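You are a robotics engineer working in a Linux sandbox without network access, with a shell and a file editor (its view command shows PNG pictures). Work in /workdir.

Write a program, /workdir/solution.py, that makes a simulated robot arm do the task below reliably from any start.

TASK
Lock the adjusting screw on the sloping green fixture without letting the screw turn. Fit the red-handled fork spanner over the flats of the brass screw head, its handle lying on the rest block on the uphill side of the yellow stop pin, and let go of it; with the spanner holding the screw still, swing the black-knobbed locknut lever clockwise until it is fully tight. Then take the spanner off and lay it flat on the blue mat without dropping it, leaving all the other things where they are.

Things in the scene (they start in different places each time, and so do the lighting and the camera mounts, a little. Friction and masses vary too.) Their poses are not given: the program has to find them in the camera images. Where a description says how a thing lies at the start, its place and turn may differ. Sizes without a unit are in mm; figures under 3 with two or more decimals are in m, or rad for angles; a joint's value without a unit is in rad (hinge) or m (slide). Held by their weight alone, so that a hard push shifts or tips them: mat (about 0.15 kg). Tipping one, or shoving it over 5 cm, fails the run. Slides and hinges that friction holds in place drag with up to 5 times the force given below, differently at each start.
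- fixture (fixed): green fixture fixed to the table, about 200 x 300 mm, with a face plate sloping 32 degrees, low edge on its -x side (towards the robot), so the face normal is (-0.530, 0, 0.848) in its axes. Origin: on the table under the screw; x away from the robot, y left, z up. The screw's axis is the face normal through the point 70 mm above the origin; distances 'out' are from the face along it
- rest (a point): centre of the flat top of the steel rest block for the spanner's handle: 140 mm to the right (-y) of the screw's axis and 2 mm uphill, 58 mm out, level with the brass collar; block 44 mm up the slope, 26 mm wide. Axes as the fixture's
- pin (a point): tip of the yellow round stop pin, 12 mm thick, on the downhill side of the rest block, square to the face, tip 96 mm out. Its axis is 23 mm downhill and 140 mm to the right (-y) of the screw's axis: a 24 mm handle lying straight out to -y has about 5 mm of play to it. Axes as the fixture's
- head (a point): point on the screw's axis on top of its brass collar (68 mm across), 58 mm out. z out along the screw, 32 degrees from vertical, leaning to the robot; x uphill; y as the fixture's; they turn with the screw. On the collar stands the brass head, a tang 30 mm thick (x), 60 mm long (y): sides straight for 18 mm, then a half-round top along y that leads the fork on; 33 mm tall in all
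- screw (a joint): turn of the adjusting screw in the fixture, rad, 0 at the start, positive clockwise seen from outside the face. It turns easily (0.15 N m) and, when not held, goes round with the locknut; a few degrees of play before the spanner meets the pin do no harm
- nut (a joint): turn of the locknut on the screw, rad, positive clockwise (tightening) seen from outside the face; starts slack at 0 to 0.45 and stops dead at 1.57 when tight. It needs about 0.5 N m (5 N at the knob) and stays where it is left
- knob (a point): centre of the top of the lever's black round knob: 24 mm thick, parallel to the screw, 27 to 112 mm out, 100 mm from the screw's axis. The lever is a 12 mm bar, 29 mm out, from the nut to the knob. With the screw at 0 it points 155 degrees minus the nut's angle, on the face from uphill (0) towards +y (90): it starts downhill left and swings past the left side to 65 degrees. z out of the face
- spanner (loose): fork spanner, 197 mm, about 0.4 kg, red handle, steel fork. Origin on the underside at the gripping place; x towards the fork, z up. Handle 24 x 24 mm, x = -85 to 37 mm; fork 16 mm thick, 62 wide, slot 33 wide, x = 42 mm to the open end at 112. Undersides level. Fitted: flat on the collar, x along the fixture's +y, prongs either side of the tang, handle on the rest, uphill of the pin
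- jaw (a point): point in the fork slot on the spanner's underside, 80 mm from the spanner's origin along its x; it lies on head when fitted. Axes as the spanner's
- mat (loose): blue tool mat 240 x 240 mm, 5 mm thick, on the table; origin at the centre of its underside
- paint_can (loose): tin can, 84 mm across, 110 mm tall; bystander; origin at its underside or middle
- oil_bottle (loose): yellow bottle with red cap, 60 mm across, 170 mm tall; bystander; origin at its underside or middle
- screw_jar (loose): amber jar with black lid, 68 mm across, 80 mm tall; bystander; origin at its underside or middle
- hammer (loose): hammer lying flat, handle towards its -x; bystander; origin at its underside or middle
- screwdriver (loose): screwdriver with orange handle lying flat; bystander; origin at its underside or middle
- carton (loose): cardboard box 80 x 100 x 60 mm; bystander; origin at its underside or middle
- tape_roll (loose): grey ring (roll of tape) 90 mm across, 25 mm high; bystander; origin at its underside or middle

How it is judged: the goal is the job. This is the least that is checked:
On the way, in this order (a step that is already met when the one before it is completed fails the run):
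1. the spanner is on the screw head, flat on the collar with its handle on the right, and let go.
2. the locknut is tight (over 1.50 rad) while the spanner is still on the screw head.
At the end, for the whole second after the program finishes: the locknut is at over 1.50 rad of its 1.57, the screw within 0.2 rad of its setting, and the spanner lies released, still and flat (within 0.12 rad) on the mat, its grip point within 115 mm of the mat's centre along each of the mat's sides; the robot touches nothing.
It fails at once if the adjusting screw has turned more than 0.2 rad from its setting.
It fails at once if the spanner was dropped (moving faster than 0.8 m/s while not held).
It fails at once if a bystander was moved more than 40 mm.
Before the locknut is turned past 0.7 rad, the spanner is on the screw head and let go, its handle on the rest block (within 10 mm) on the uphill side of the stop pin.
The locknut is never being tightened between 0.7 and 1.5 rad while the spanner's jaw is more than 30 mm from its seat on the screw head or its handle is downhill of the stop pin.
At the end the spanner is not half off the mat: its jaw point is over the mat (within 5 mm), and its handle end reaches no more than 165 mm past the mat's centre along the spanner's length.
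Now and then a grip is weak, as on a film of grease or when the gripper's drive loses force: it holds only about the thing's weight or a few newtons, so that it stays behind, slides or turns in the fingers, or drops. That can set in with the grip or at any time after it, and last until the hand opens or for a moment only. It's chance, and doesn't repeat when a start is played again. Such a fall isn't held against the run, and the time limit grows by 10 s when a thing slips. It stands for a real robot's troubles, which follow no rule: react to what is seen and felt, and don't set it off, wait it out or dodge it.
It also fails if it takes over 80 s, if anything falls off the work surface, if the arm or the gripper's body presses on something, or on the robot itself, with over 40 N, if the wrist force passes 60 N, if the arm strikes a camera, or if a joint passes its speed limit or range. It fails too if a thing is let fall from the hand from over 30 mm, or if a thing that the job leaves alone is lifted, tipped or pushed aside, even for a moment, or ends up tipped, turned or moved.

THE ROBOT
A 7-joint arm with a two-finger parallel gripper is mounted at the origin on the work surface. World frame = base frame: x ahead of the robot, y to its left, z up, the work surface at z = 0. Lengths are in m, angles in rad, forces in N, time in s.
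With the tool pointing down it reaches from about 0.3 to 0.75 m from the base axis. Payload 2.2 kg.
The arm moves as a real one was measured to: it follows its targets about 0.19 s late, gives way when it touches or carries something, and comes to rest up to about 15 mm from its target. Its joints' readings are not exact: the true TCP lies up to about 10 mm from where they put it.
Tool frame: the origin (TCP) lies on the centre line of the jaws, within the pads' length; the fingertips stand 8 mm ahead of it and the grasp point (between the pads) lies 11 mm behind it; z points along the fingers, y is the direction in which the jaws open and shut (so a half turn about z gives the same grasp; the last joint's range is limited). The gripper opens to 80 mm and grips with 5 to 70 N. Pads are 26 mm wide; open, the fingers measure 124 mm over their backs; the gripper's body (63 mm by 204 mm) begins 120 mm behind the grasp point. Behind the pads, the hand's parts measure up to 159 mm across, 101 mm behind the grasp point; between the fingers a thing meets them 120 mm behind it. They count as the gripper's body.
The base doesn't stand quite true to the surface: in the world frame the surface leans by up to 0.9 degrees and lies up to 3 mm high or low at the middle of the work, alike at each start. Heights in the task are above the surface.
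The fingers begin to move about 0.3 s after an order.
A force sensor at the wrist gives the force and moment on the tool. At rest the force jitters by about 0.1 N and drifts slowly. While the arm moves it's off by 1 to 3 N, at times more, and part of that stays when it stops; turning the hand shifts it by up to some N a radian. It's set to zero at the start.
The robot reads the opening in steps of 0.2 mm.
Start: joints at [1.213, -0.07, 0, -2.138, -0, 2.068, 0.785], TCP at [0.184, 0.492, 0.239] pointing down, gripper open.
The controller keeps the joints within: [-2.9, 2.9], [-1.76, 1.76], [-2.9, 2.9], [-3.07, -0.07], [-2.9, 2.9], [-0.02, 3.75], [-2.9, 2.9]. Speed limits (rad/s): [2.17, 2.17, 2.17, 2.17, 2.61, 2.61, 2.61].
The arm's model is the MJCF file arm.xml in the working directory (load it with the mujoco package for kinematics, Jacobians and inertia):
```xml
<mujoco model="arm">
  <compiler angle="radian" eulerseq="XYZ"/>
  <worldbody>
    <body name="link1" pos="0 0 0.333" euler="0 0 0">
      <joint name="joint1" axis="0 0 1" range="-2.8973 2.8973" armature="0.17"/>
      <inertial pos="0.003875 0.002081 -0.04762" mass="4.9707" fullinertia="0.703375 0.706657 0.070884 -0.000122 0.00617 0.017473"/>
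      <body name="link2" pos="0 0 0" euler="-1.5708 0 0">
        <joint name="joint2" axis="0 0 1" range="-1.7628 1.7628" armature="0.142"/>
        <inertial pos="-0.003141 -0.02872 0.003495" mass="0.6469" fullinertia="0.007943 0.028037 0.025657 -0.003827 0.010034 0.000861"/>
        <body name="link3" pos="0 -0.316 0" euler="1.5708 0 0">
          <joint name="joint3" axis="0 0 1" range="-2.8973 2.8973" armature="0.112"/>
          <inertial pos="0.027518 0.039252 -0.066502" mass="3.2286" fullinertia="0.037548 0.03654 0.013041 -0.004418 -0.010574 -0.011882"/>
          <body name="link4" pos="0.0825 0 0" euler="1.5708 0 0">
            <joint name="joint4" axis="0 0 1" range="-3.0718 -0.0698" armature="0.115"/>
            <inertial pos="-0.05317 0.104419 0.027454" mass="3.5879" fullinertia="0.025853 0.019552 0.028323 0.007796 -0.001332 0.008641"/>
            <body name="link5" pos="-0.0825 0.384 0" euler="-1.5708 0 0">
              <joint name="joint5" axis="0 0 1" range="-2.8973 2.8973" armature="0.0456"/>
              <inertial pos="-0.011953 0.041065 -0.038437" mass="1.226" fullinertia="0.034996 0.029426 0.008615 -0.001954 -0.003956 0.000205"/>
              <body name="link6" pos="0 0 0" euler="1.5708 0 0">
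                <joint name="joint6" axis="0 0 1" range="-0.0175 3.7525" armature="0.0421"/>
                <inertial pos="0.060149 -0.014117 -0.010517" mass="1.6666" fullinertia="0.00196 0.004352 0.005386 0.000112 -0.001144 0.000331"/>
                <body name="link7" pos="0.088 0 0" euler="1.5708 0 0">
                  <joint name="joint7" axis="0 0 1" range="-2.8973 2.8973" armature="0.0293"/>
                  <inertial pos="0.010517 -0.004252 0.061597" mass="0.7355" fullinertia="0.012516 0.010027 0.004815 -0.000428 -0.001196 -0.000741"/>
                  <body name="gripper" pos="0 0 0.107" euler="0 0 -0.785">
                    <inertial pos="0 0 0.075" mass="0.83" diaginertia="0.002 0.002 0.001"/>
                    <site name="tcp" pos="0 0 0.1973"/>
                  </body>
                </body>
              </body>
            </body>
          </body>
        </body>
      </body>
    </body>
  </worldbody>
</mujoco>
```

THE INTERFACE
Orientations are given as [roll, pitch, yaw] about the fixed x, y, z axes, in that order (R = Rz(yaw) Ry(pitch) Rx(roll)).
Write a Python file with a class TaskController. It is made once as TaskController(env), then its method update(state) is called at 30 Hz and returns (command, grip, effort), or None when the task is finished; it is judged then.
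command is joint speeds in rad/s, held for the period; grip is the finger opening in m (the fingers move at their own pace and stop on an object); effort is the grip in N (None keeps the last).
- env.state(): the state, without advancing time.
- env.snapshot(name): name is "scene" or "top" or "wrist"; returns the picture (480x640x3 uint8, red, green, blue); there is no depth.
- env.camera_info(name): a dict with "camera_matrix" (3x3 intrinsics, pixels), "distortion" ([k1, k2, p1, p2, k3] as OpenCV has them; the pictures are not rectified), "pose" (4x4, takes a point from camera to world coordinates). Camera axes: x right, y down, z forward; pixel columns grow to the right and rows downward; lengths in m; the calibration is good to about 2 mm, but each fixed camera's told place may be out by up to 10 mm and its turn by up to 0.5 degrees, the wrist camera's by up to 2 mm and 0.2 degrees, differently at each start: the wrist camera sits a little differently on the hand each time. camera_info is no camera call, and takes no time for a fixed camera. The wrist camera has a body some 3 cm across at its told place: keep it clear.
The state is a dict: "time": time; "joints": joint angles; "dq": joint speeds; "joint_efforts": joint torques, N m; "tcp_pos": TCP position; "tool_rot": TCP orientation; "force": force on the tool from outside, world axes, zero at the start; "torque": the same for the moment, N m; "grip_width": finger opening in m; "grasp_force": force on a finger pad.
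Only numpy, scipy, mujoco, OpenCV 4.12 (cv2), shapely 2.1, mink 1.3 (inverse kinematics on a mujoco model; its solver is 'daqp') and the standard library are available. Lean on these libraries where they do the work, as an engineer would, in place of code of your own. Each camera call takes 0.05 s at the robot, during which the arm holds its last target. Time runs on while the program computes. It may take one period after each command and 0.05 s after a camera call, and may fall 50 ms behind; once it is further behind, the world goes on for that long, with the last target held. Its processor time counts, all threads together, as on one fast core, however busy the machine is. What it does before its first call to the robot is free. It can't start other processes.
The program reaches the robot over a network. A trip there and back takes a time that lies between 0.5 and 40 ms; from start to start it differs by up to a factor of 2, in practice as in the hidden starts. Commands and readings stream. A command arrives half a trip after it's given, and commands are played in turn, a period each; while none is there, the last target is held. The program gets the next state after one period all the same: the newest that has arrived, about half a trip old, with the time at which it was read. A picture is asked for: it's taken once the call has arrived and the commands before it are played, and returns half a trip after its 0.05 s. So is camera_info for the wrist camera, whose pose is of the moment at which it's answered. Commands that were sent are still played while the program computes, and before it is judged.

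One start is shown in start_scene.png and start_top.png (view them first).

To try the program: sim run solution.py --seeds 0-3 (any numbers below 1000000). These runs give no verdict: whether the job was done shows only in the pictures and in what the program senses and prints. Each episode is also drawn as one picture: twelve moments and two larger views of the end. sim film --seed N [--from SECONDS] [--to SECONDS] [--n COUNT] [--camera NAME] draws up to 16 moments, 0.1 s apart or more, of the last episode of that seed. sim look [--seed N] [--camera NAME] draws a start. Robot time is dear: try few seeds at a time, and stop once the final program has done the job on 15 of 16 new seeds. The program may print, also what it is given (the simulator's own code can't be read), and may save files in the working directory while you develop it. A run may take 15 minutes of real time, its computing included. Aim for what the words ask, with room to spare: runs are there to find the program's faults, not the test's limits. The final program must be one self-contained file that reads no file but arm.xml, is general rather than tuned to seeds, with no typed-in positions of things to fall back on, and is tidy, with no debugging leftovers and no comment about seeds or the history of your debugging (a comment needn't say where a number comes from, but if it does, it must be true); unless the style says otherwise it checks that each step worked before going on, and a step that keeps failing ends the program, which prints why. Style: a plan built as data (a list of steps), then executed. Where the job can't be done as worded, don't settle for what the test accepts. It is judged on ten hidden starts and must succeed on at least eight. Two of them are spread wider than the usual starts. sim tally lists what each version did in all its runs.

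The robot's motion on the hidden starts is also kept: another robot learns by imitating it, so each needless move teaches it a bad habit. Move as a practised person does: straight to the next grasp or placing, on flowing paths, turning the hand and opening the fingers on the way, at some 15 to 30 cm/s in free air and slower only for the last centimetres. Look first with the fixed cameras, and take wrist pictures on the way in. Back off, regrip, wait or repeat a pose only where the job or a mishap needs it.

View /workdir/start_scene.png

View /workdir/start_top.png

```bash
cd /workdir; ls -la; sim --help; sim run --help; sim look --help; sim film --help; nproc; python -V; python -c "import matplotlib"
```

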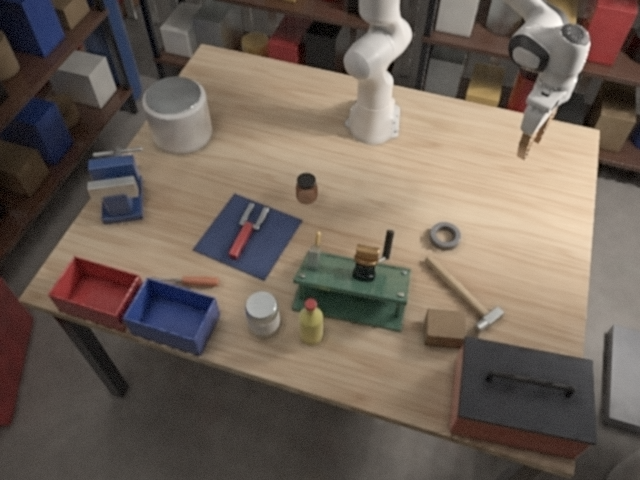

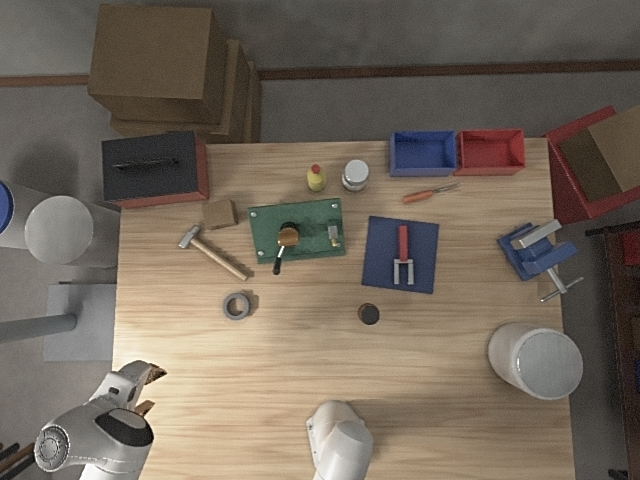

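```text
total 892
drwxr-xr-x  3 agent agent   4096 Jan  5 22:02 .
drwxr-xr-x 23 root  root    4096 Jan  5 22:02 ..
-rw-r--r--  1 agent agent   2537 Jan  1  1970 arm.xml
drwxr-xr-x  2 agent agent   4096 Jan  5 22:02 pics
-rw-r--r--  1 agent agent 433151 Jan  1  1970 start_scene.png
-rw-r--r--  1 agent agent 460336 Jan  1  1970 start_top.png
usage: sim [-h] {run,look,film,tally} ...

positional arguments:
  {run,look,film,tally}

options:
  -h, --help            show this help message and exit
usage: sim run [-h] [--seeds SEEDS] [--film] program

positional arguments:
  program

options:
  -h, --help     show this help message and exit
  --seeds SEEDS
  --film
usage: sim look [-h] [--seed SEED] [--camera CAMERA]

options:
  -h, --help       show this help message and exit
  --seed SEED
  --camera CAMERA
usage: sim film [-h] [--seed SEED] [--from START] [--to STOP] [--n N]
                [--camera CAMERA]

options:
  -h, --help       show this help message and exit
  --seed SEED
  --from START
  --to STOP
  --n N
  --camera CAMERA
4
Python 3.13.15
Traceback (most recent call last):
  File "<string>", line 1, in <module>
    import matplotlib
ModuleNotFoundError: No module named 'matplotlib'
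```

```bash
cd /workdir; mkdir -p d; cat > cap.py <<'E'
import numpy as np, pickle, os, time
class TaskController:
    def __init__(s, env):
        s.env=env
    def update(s, st):
        e=s.env
        d={n:(e.snapshot(n),e.camera_info(n)) for n in ('scene','top','wrist')}
        d['st']=st
        k=int(d['top'][0].sum())%100000
        pickle.dump(d,open(f'd/cap_{k}.pkl','wb'))
        np.set_printoptions(precision=4,suppress=True)
        print(k)
        for n in ('scene','top','wrist'): print(n,d[n][1])
        print(st)
        return None
E
time sim run cap.py --seeds 0-7 > cap.log; head -c 7000 cap.log; ls d pics
```

```text
seed 0: ran (1.52 s)
  peaks (forces smoothed over 0.04 s; joint_speed as a share of its limit): {'wrist_N': 0.03, 'joint_speed': 0.0}
  printed:
    88965
    scene {'camera_matrix': array([[598.9327,   0.    , 324.4774],
           [  0.    , 598.9327, 237.2859],
           [  0.    ,   0.    ,   1.    ]]), 'distortion': array([-0.0253,  0.    ,  0.    ,  0.    ,  0.    ]), 'pose': array([[-0.2645,  0.787 , -0.5574,  1.479 ],
           [ 0.9644,  0.2165, -0.1519,  0.2949],
           [ 0.0011, -0.5777, -0.8163,  1.4417],
           [ 0.    ,  0.    ,  0.    ,  1.    ]])}
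    top {'camera_matrix': array([[366.8369,   0.    , 315.9517],
           [  0.    , 366.8369, 237.4895],
           [  0.    ,   0.    ,   1.    ]]), 'distortion': array([0.002, 0.   , 0.   , 0.   , 0.   ]), 'pose': array([[-0.0102, -0.9917,  0.1283,  0.4413],
           [-0.9999,  0.0087, -0.0121,  0.039 ],
           [ 0.0109, -0.1284, -0.9917,  1.2403],
           [ 0.    ,  0.    ,  0.    ,  1.    ]])}
    wrist {'camera_matrix': array([[461.7696,   0.    , 324.3737],
           [  0.    , 461.7696, 242.8155],
           [  0.    ,   0.    ,   1.    ]]), 'distortion': array([-0.0536,  0.    ,  0.    ,  0.    ,  0.    ]), 'pose': array([[ 0.9367, -0.3369, -0.0957,  0.2213],
           [-0.3502, -0.9009, -0.2564,  0.5649],
           [ 0.0002,  0.2737, -0.9618,  0.4157],
           [ 0.    ,  0.    ,  0.    ,  1.    ]])}
    {'time': 0.0, 'joints': array([ 1.213 , -0.0698, -0.0006, -2.1377, -0.    ,  2.0678,  0.785 ]), 'dq': array([-0.0008, -0.0008, -0.0007, -0.0004,  0.0002,  0.0013,  0.0001]), 'joint_efforts': array([  0.0749, -27.4233,   0.0807,  22.6789,   0.5693,   2.3939,
            -0.0022]), 'tcp_pos': array([0.1842, 0.4917, 0.2391]), 'tool_rot': array([-3.1415,  0.    ,  1.2123]), 'force': array([0., 0., 0.]), 'torque': array([-0.0027, -0.0017, -0.004 ]), 'grasp_force': 0.0, 'grip_width': 0.08044399999999999}
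seed 1: ran (1.54 s)
  peaks (forces smoothed over 0.04 s; joint_speed as a share of its limit): {'wrist_N': 0.03, 'joint_speed': 0.0}
  printed:
    10884
    scene {'camera_matrix': array([[598.9327,   0.    , 324.4774],
           [  0.    , 598.9327, 237.2859],
           [  0.    ,   0.    ,   1.    ]]), 'distortion': array([-0.0253,  0.    ,  0.    ,  0.    ,  0.    ]), 'pose': array([[-0.2372,  0.791 , -0.564 ,  1.4834],
           [ 0.9715,  0.1927, -0.1383,  0.2742],
           [-0.0007, -0.5807, -0.8141,  1.3997],
           [ 0.    ,  0.    ,  0.    ,  1.    ]])}
    top {'camera_matrix': array([[366.8369,   0.    , 315.9517],
           [  0.    , 366.8369, 237.4895],
           [  0.    ,   0.    ,   1.    ]]), 'distortion': array([0.002, 0.   , 0.   , 0.   , 0.   ]), 'pose': array([[-0.0199, -0.9903,  0.1376,  0.4189],
           [-0.9998,  0.0192, -0.0058,  0.0513],
           [ 0.0031, -0.1377, -0.9905,  1.2581],
           [ 0.    ,  0.    ,  0.    ,  1.    ]])}
    wrist {'camera_matrix': array([[461.7696,   0.    , 324.3737],
           [  0.    , 461.7696, 242.8155],
           [  0.    ,   0.    ,   1.    ]]), 'distortion': array([-0.0536,  0.    ,  0.    ,  0.    ,  0.    ]), 'pose': array([[ 0.9367, -0.3369, -0.0957,  0.2213],
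           [-0.3502, -0.9009, -0.2564,  0.5649],
           [ 0.0002,  0.2737, -0.9618,  0.4157],
           [ 0.    ,  0.    ,  0.    ,  1.    ]])}
    {'time': 0.0, 'joints': array([ 1.213 , -0.0698, -0.0007, -2.1377,  0.    ,  2.0679,  0.785 ]), 'dq': array([-0.0007, -0.0005,  0.0008,  0.0003,  0.0003,  0.0007,  0.0003]), 'joint_efforts': array([  0.0796, -27.3881,   0.0976,  22.7207,   0.6006,   2.4074,
            -0.0028]), 'tcp_pos': array([0.1842, 0.4918, 0.2391]), 'tool_rot': array([-3.1415,  0.    ,  1.2123]), 'force': array([0., 0., 0.]), 'torque': array([ 0.0039, -0.009 ,  0.0027]), 'grasp_force': 0.0, 'grip_width': 0.08044399999999999}
seed 2: ran (1.53 s)
  peaks (forces smoothed over 0.04 s; joint_speed as a share of its limit): {'wrist_N': 0.03, 'joint_speed': 0.0}
  printed:
    38014
    scene {'camera_matrix': array([[598.9327,   0.    , 324.4774],
           [  0.    , 598.9327, 237.2859],
           [  0.    ,   0.    ,   1.    ]]), 'distortion': array([-0.0253,  0.    ,  0.    ,  0.    ,  0.    ]), 'pose': array([[-0.2596,  0.789 , -0.5568,  1.497 ],
           [ 0.9656,  0.2016, -0.1645,  0.3041],
           [-0.0175, -0.5803, -0.8142,  1.4234],
           [ 0.    ,  0.    ,  0.    ,  1.    ]])}
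    top {'camera_matrix': array([[366.8369,   0.    , 315.9517],
           [  0.    , 366.8369, 237.4895],
           [  0.    ,   0.    ,   1.    ]]), 'distortion': array([0.002, 0.   , 0.   , 0.   , 0.   ]), 'pose': array([[ 0.0139, -0.9908,  0.1347,  0.4339],
           [-0.9993, -0.0185, -0.0328,  0.0664],
           [ 0.035 , -0.1342, -0.9903,  1.2677],
           [ 0.    ,  0.    ,  0.    ,  1.    ]])}
    wrist {'camera_matrix': array([[461.7696,   0.    , 324.3737],
           [  0.    , 461.7696, 242.8155],
           [  0.    ,   0.    ,   1.    ]]), 'distortion': array([-0.0536,  0.    ,  0.    ,  0.    ,  0.    ]), 'pose': array([[ 0.9367, -0.3369, -0.0957,  0.2213],
           [-0.3502, -0.9009, -0.2564,  0.5649],
           [ 0.0002,  0.2737, -0.9618,  0.4157],
           [ 0.    ,  0.    ,  0.    ,  1.    ]])}
    {'time': 0.0, 'joints': array([ 1.213 , -0.0698, -0.0007, -2.1377, -0.    ,  2.0679,  0.785 ]), 'dq': array([ 0.0005, -0.0002,  0.0004, -0.001 ,  0.0002,  0.0004,  0.0001]), 'joint_efforts': array([  0.0742, -27.4204,   0.0451,  22.6785,   0.5789,   2.3963,
            -0.0402]), 'tcp_pos': array([0.1842, 0.4918, 0.2391]), 'tool_rot': array([-3.1416, -0.    ,  1.2124]), 'force': array([0., 0., 0.]), 'torque': array([ 0.001 ,  0.0052, -0.0028]), 'grasp_force': 0.0, 'grip_width': 0.08044399999999999}
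seed 3: ran (1.56 s)
  peaks (forces smoothed over 0.04 s; joint_speed as a share of its limit): {'wrist_N': 0.03, 'joint_speed': 0.0}
  printed:
    46276
    scene {'camera_matrix': array([[598.9327,   0.    , 324.4774],
           [  0.    , 598.9327, 237.2859],
           [  0.    ,   0.    ,   1.    ]]), 'distortion': array([-0.0253,  0.    ,  0.    ,  0.    ,  0.    ]), 'pose': array([[-0.2592,  0.7899, -0.5557,  1.4975],
           [ 0.9657,  0.203 , -0.1619,  0.2896],
           [-0.0151, -0.5786, -0.8154,  1.4251],
           [ 0.    ,  0.    ,  0.    ,  1.    ]])}
    top {'camera_matrix': array([[366.8369,   0.    , 315.9517],
           [  0.    , 366.8369, 237.4895],
           [  0.    ,   0.    ,   1.    ]]), 'distortion': array([0.002, 0.   , 0.   , 0.   , 0.   ]), 'pose': array([[ 0.0235, -0.9944,  0.1028,  0.4465],
           [-0.9997, -0.0237, -0.0013,  0.0499],
           [ 0.0037, -0.1027, -0.9947,  1.2679],
           [ 0.    ,  0.    ,  0.    ,  1.    ]])}
    wrist {'camera_matrix': array([[461.7696,   0.    , 324.3737],
           [  0.    , 461.7696, 242.8155],
           [  0.    ,   0.    ,   1.    ]]), 'distortion': array([-0.0536,  0.    ,  0.    ,  0.    ,  0.    ]), 'pd:
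cap_10884.pkl
cap_31717.pkl
cap_38014.pkl
cap_46276.pkl
cap_86923.pkl
cap_88965.pkl
cap_90170.pkl
cap_93649.pkl

pics:

real	0m5.036s
user	0m0.020s
sys	0m0.000s
```

```bash
cd /workdir; grep -A1 printed cap.log | grep -E '[0-9]{4}'; tail -5 cap.log; cat > m.py <<'E'
import pickle,glob,cv2,numpy as np
fs=sorted(glob.glob('d/cap_*'))
D=[pickle.load(open(f,'rb')) for f in fs]
for n,(x0,y0,x1,y1) in (('top',(160,120,520,390)),('scene',(140,130,500,400))):
    ims=[cv2.resize(d[n][0][y0:y1,x0:x1,::-1],None,fx=1.8,fy=1.8,interpolation=cv2.INTER_CUBIC) for d in D]
    ims.append(cv2.resize(D[0]['wrist'][0][...,::-1],ims[0].shape[1::-1]))
    cv2.imwrite(f'pics/all_{n}.png',np.vstack([np.hstack(ims[i:i+3]) for i in (0,3,6)]))
E
python m.py
```

View /workdir/pics/all_top.png

View /workdir/pics/all_scene.png

```text
    88965
    10884
    38014
    46276
    90170
    86923
    93649
    31717
           [ 0.0002,  0.2737, -0.9618,  0.4157],
           [ 0.    ,  0.    ,  0.    ,  1.    ]])}
    {'time': 0.0, 'joints': array([ 1.213 , -0.0698, -0.0007, -2.1377,  0.    ,  2.0679,  0.785 ]), 'dq': array([ 0.    , -0.0004,  0.0006, -0.0008,  0.0001,  0.0005, -0.0003]), 'joint_efforts': array([  0.147 , -27.4448,   0.0238,  22.7177,   0.5594,   2.3561,
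             0.0004]), 'tcp_pos': array([0.1842, 0.4917, 0.2391]), 'tool_rot': array([-3.1415,  0.0001,  1.2123]), 'force': array([0., 0., 0.]), 'torque': array([-0.0056,  0.0037,  0.0101]), 'grasp_force': 0.0, 'grip_width': 0.08044399999999999}
8 run
```

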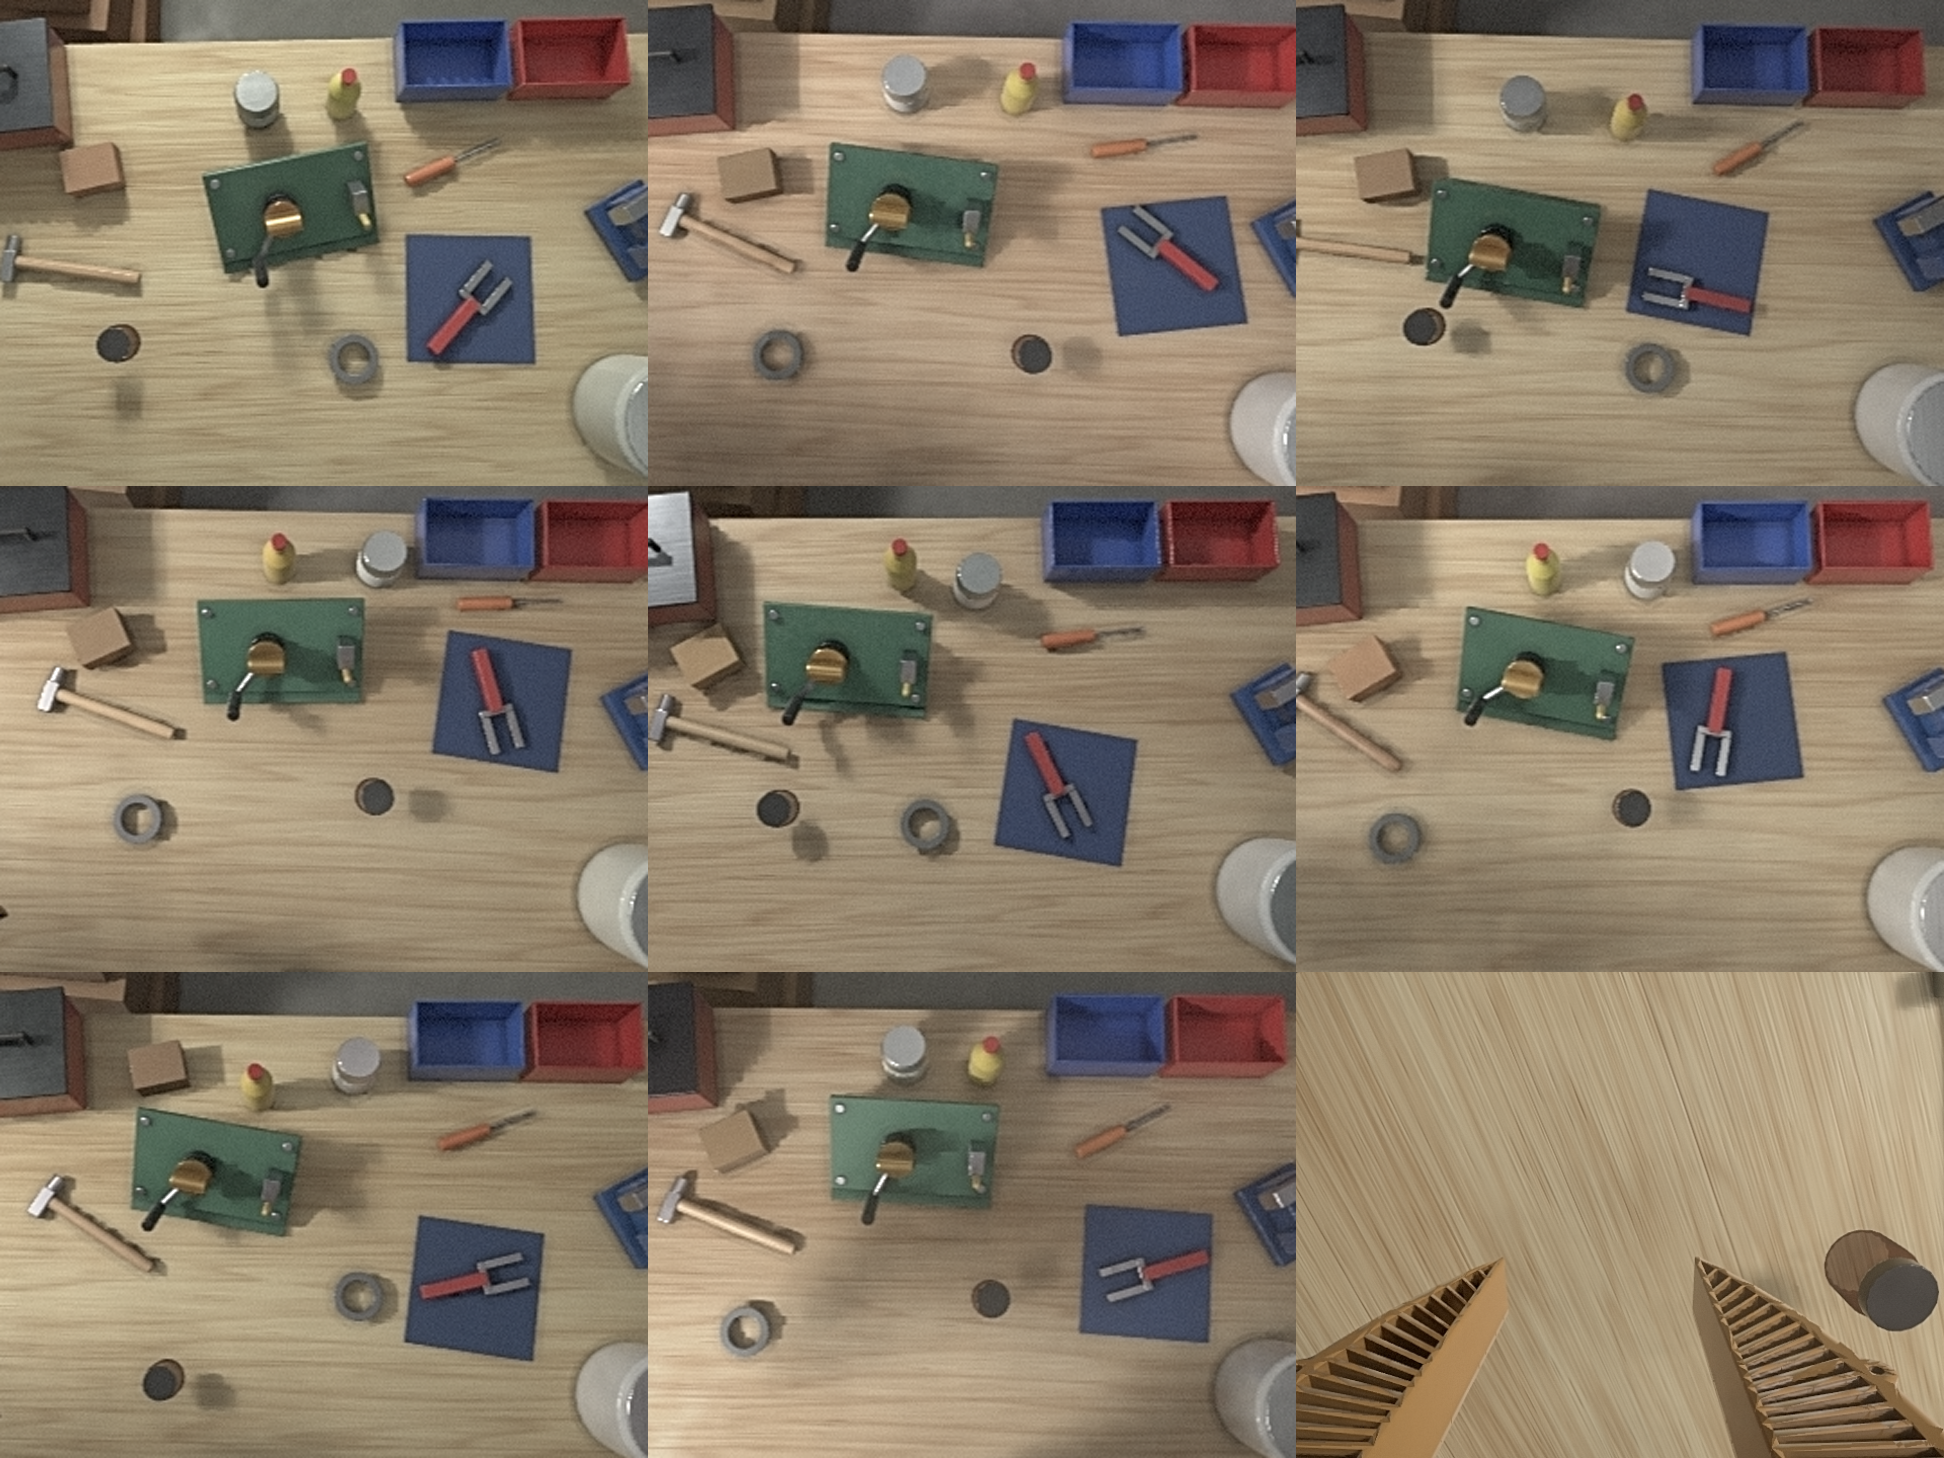

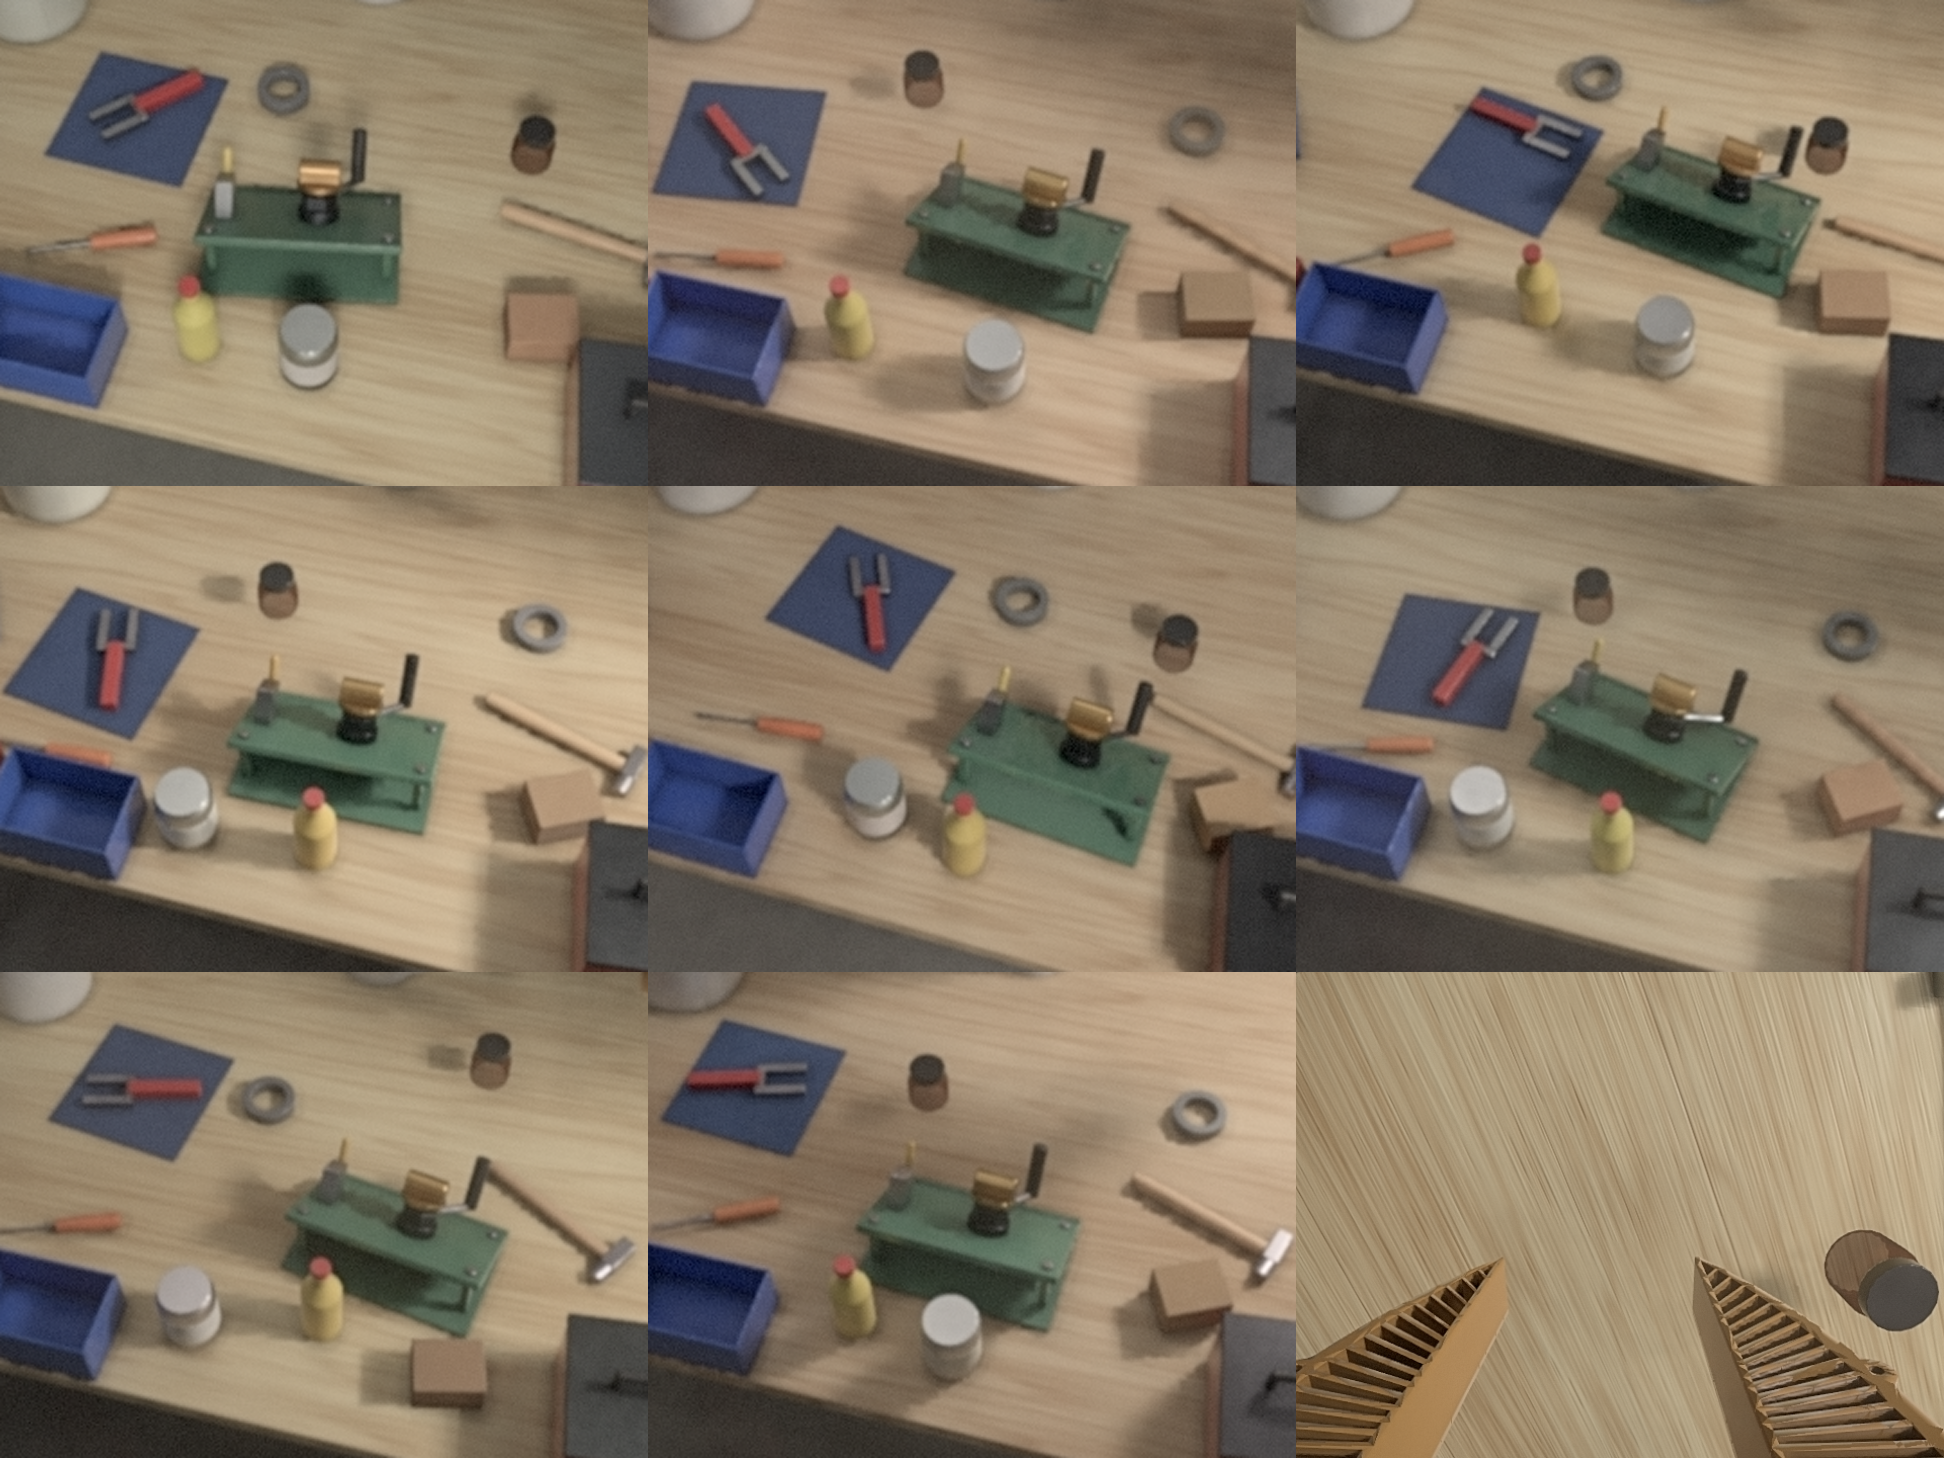

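```bash
cd /workdir; cat > kin.py <<'E'
import mujoco,numpy as np,pickle,glob,cv2
from scipy.spatial.transform import Rotation as Ro
from scipy.optimize import least_squares
np.set_printoptions(precision=3,suppress=True,linewidth=160)
m=mujoco.MjModel.from_xml_path('arm.xml');d=mujoco.MjData(m)
def fk(q):
    d.qpos[:]=q;mujoco.mj_kinematics(m,d);T=np.eye(4);T[:3,:3]=d.site_xmat[0].reshape(3,3);T[:3,3]=d.site_xpos[0];return T
def ik(p,R,q3,q0):
    def r(q):
        T=fk(q);return np.r_[T[:3,3]-p,Ro.from_matrix(T[:3,:3]@R.T).as_rotvec(),q[2]-q3]
    return least_squares(r,q0).x
if __name__=='__main__':
  for p in ([.5,-.25,.02],[.4,-.25,.02],[.6,-.3,.02]):
    for q3 in (-1,-.7,-.4,0,.4,.7,1):
        print(p,q3,ik(np.array(p),Ro.from_euler('xyz',[np.pi,0,0]).as_matrix(),q3,[-.4,.4,0,-2,0,2.4,.4]), d.xpos[4])
  for x in (.45,.55,.62):
   for yaw in (155,90,65,-90):
    R=Ro.from_euler('y',-32,degrees=True).as_matrix()@Ro.from_euler('xyz',[180,0,yaw],degrees=True).as_matrix()
    print(x,yaw,ik(np.array([x,0,.13]),R,0,[0,.4,0,-2,0,2.8,.785-np.radians(yaw)]))
  for f in sorted(glob.glob('d/cap*')):
    D=pickle.load(open(f,'rb'))
    im,c=D['top'];h=cv2.cvtColor(cv2.GaussianBlur(im,(3,3),0),cv2.COLOR_RGB2HSV)
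    o=[]
    for lo,hi,z in (((55,60,25),(95,255,255),.07),((100,70,25),(125,255,255),.005)):
        n,l,s,ce=cv2.connectedComponentsWithStats(cv2.inRange(h,lo,hi));i=1+np.argmax(s[1:,4])
        r=c['pose'][:3,:3]@np.linalg.solve(c['camera_matrix'],[*ce[i],1]);o+=[c['pose'][:3,3]+r*(z-c['pose'][2,3])/r[2],np.median(h[l==i],0)]
    print(*o)
  np.set_printoptions(precision=5)
  print(np.linalg.inv(fk(D['st']['joints']))@D['wrist'][1]['pose'], fk(D['st']['joints']), D['st']['tcp_pos'])
E
python kin.py
```

```text
[0.5, -0.25, 0.02] -1 [ 0.527  0.666 -1.    -2.135  0.819  2.35  -0.219] [0.234 0.056 0.554]
[0.5, -0.25, 0.02] -0.7 [ 0.246  0.481 -0.7   -2.167  0.509  2.483 -0.026] [ 0.209 -0.002  0.584]
[0.5, -0.25, 0.02] -0.4 [-0.055  0.398 -0.4   -2.184  0.269  2.536  0.136] [ 0.19  -0.043  0.595]
[0.5, -0.25, 0.02] 0 [-0.464  0.365  0.    -2.19  -0.     2.556  0.321] [ 0.17  -0.085  0.599]
[0.5, -0.25, 0.02] 0.4 [-0.872  0.398  0.4   -2.184 -0.269  2.536  0.507] [ 0.148 -0.127  0.595]
[0.5, -0.25, 0.02] 0.7 [-1.173  0.481  0.7   -2.167 -0.509  2.483  0.668] [ 0.127 -0.166  0.584]
[0.5, -0.25, 0.02] 1 [-1.454  0.666  1.    -2.135 -0.819  2.35   0.861] [ 0.096 -0.221  0.554]
[0.4, -0.25, 0.02] -1 [ 0.509  0.353 -1.    -2.466  0.584  2.585 -0.188] [0.166 0.013 0.614]
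[0.4, -0.25, 0.02] -0.7 [ 0.183  0.237 -0.7   -2.487  0.325  2.648 -0.006] [ 0.143 -0.028  0.625]
[0.4, -0.25, 0.02] -0.4 [-0.137  0.193 -0.4   -2.494  0.164  2.667  0.109] [ 0.13  -0.05   0.629]
[0.4, -0.25, 0.02] 0 [-0.559  0.176 -0.    -2.497 -0.     2.673  0.226] [ 0.116 -0.072  0.63 ]
[0.4, -0.25, 0.02] 0.4 [-0.98   0.193  0.4   -2.494 -0.164  2.667  0.344] [ 0.102 -0.094  0.629]
[0.4, -0.25, 0.02] 0.7 [-1.301  0.237  0.7   -2.487 -0.325  2.648  0.459] [ 0.087 -0.116  0.625]
[0.4, -0.25, 0.02] 1 [-1.626  0.353  1.    -2.466 -0.584  2.585  0.641] [ 0.061 -0.155  0.614]
[0.6, -0.3, 0.02] -1 [ 0.339  0.977 -1.    -1.664  0.934  2.092 -0.185] [0.294 0.03  0.473]
[0.6, -0.3, 0.02] -0.7 [ 0.133  0.786 -0.7   -1.694  0.623  2.245 -0.04 ] [ 0.273 -0.017  0.512]
[0.6, -0.3, 0.02] -0.4 [-0.112  0.68  -0.4   -1.715  0.343  2.326  0.116] [ 0.253 -0.061  0.531]
[0.6, -0.3, 0.02] 0 [-0.464  0.634  0.    -1.725 -0.     2.36   0.321] [ 0.227 -0.113  0.539]
[0.6, -0.3, 0.02] 0.4 [-0.816  0.68   0.4   -1.715 -0.343  2.326  0.527] [ 0.2   -0.166  0.531]
[0.6, -0.3, 0.02] 0.7 [-1.061  0.786  0.7   -1.694 -0.623  2.245  0.683] [ 0.177 -0.208  0.512]
[0.6, -0.3, 0.02] 1 [-1.267  0.977  1.    -1.664 -0.934  2.092  0.828] [ 0.152 -0.253  0.473]
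0.45 155 [-0.    -0.307  0.    -3.032 -0.     3.283 -1.92 ]
0.45 90 [-0.    -0.307 -0.    -3.032 -0.     3.283 -0.786]
0.45 65 [-0.    -0.307  0.    -3.032 -0.     3.283 -0.349]
0.45 -90 [-0.    -0.307 -0.    -3.032 -0.     3.283  2.356]
0.55 155 [-0.    -0.03   0.    -2.722 -0.     3.25  -1.92 ]
0.55 90 [-0.    -0.03   0.    -2.722 -0.     3.25  -0.786]
0.55 65 [-0.    -0.03   0.    -2.722 -0.     3.25  -0.349]
0.55 -90 [-0.    -0.03  -0.    -2.722 -0.     3.25   2.356]
0.62 155 [-0.     0.133 -0.    -2.495 -0.     3.186 -1.92 ]
0.62 90 [-0.     0.133 -0.    -2.495 -0.     3.186 -0.786]
0.62 65 [-0.     0.133  0.    -2.495 -0.     3.186 -0.349]
0.62 -90 [-0.     0.133  0.    -2.495 -0.     3.186  2.356]
[ 0.596 -0.029  0.07 ] [68. 61. 79.] [ 0.427 -0.31   0.005] [110.  84. 103.]
[0.617 0.048 0.07 ] [73. 62. 92.] [ 0.501 -0.41   0.005] [111.  86. 101.]
[0.553 0.147 0.07 ] [70. 64. 80.] [ 0.529 -0.209  0.005] [112.  88.  90.]
[0.687 0.077 0.07 ] [ 71.  63. 104.] [ 0.58  -0.383  0.005] [111.  85.  90.]
[0.655 0.175 0.07 ] [71. 64. 90.] [ 0.399 -0.234  0.005] [112.  89.  91.]
[0.634 0.027 0.07 ] [70. 62. 93.] [ 0.917 -0.326  0.005] [113. 130. 111.]
[0.597 0.106 0.07 ] [69. 61. 94.] [ 0.4   -0.32   0.005] [110.  80.  87.]
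Traceback (most recent call last):
  File "/workdir/kin.py", line 25, in <module>
    n,l,s,ce=cv2.connectedComponentsWithStats(cv2.inRange(h,lo,hi));i=1+np.argmax(s[1:,4])
                                                                        ~~~~~~~~~^^^^^^^^^
ValueError: attempt to get argmax of an empty sequence
```

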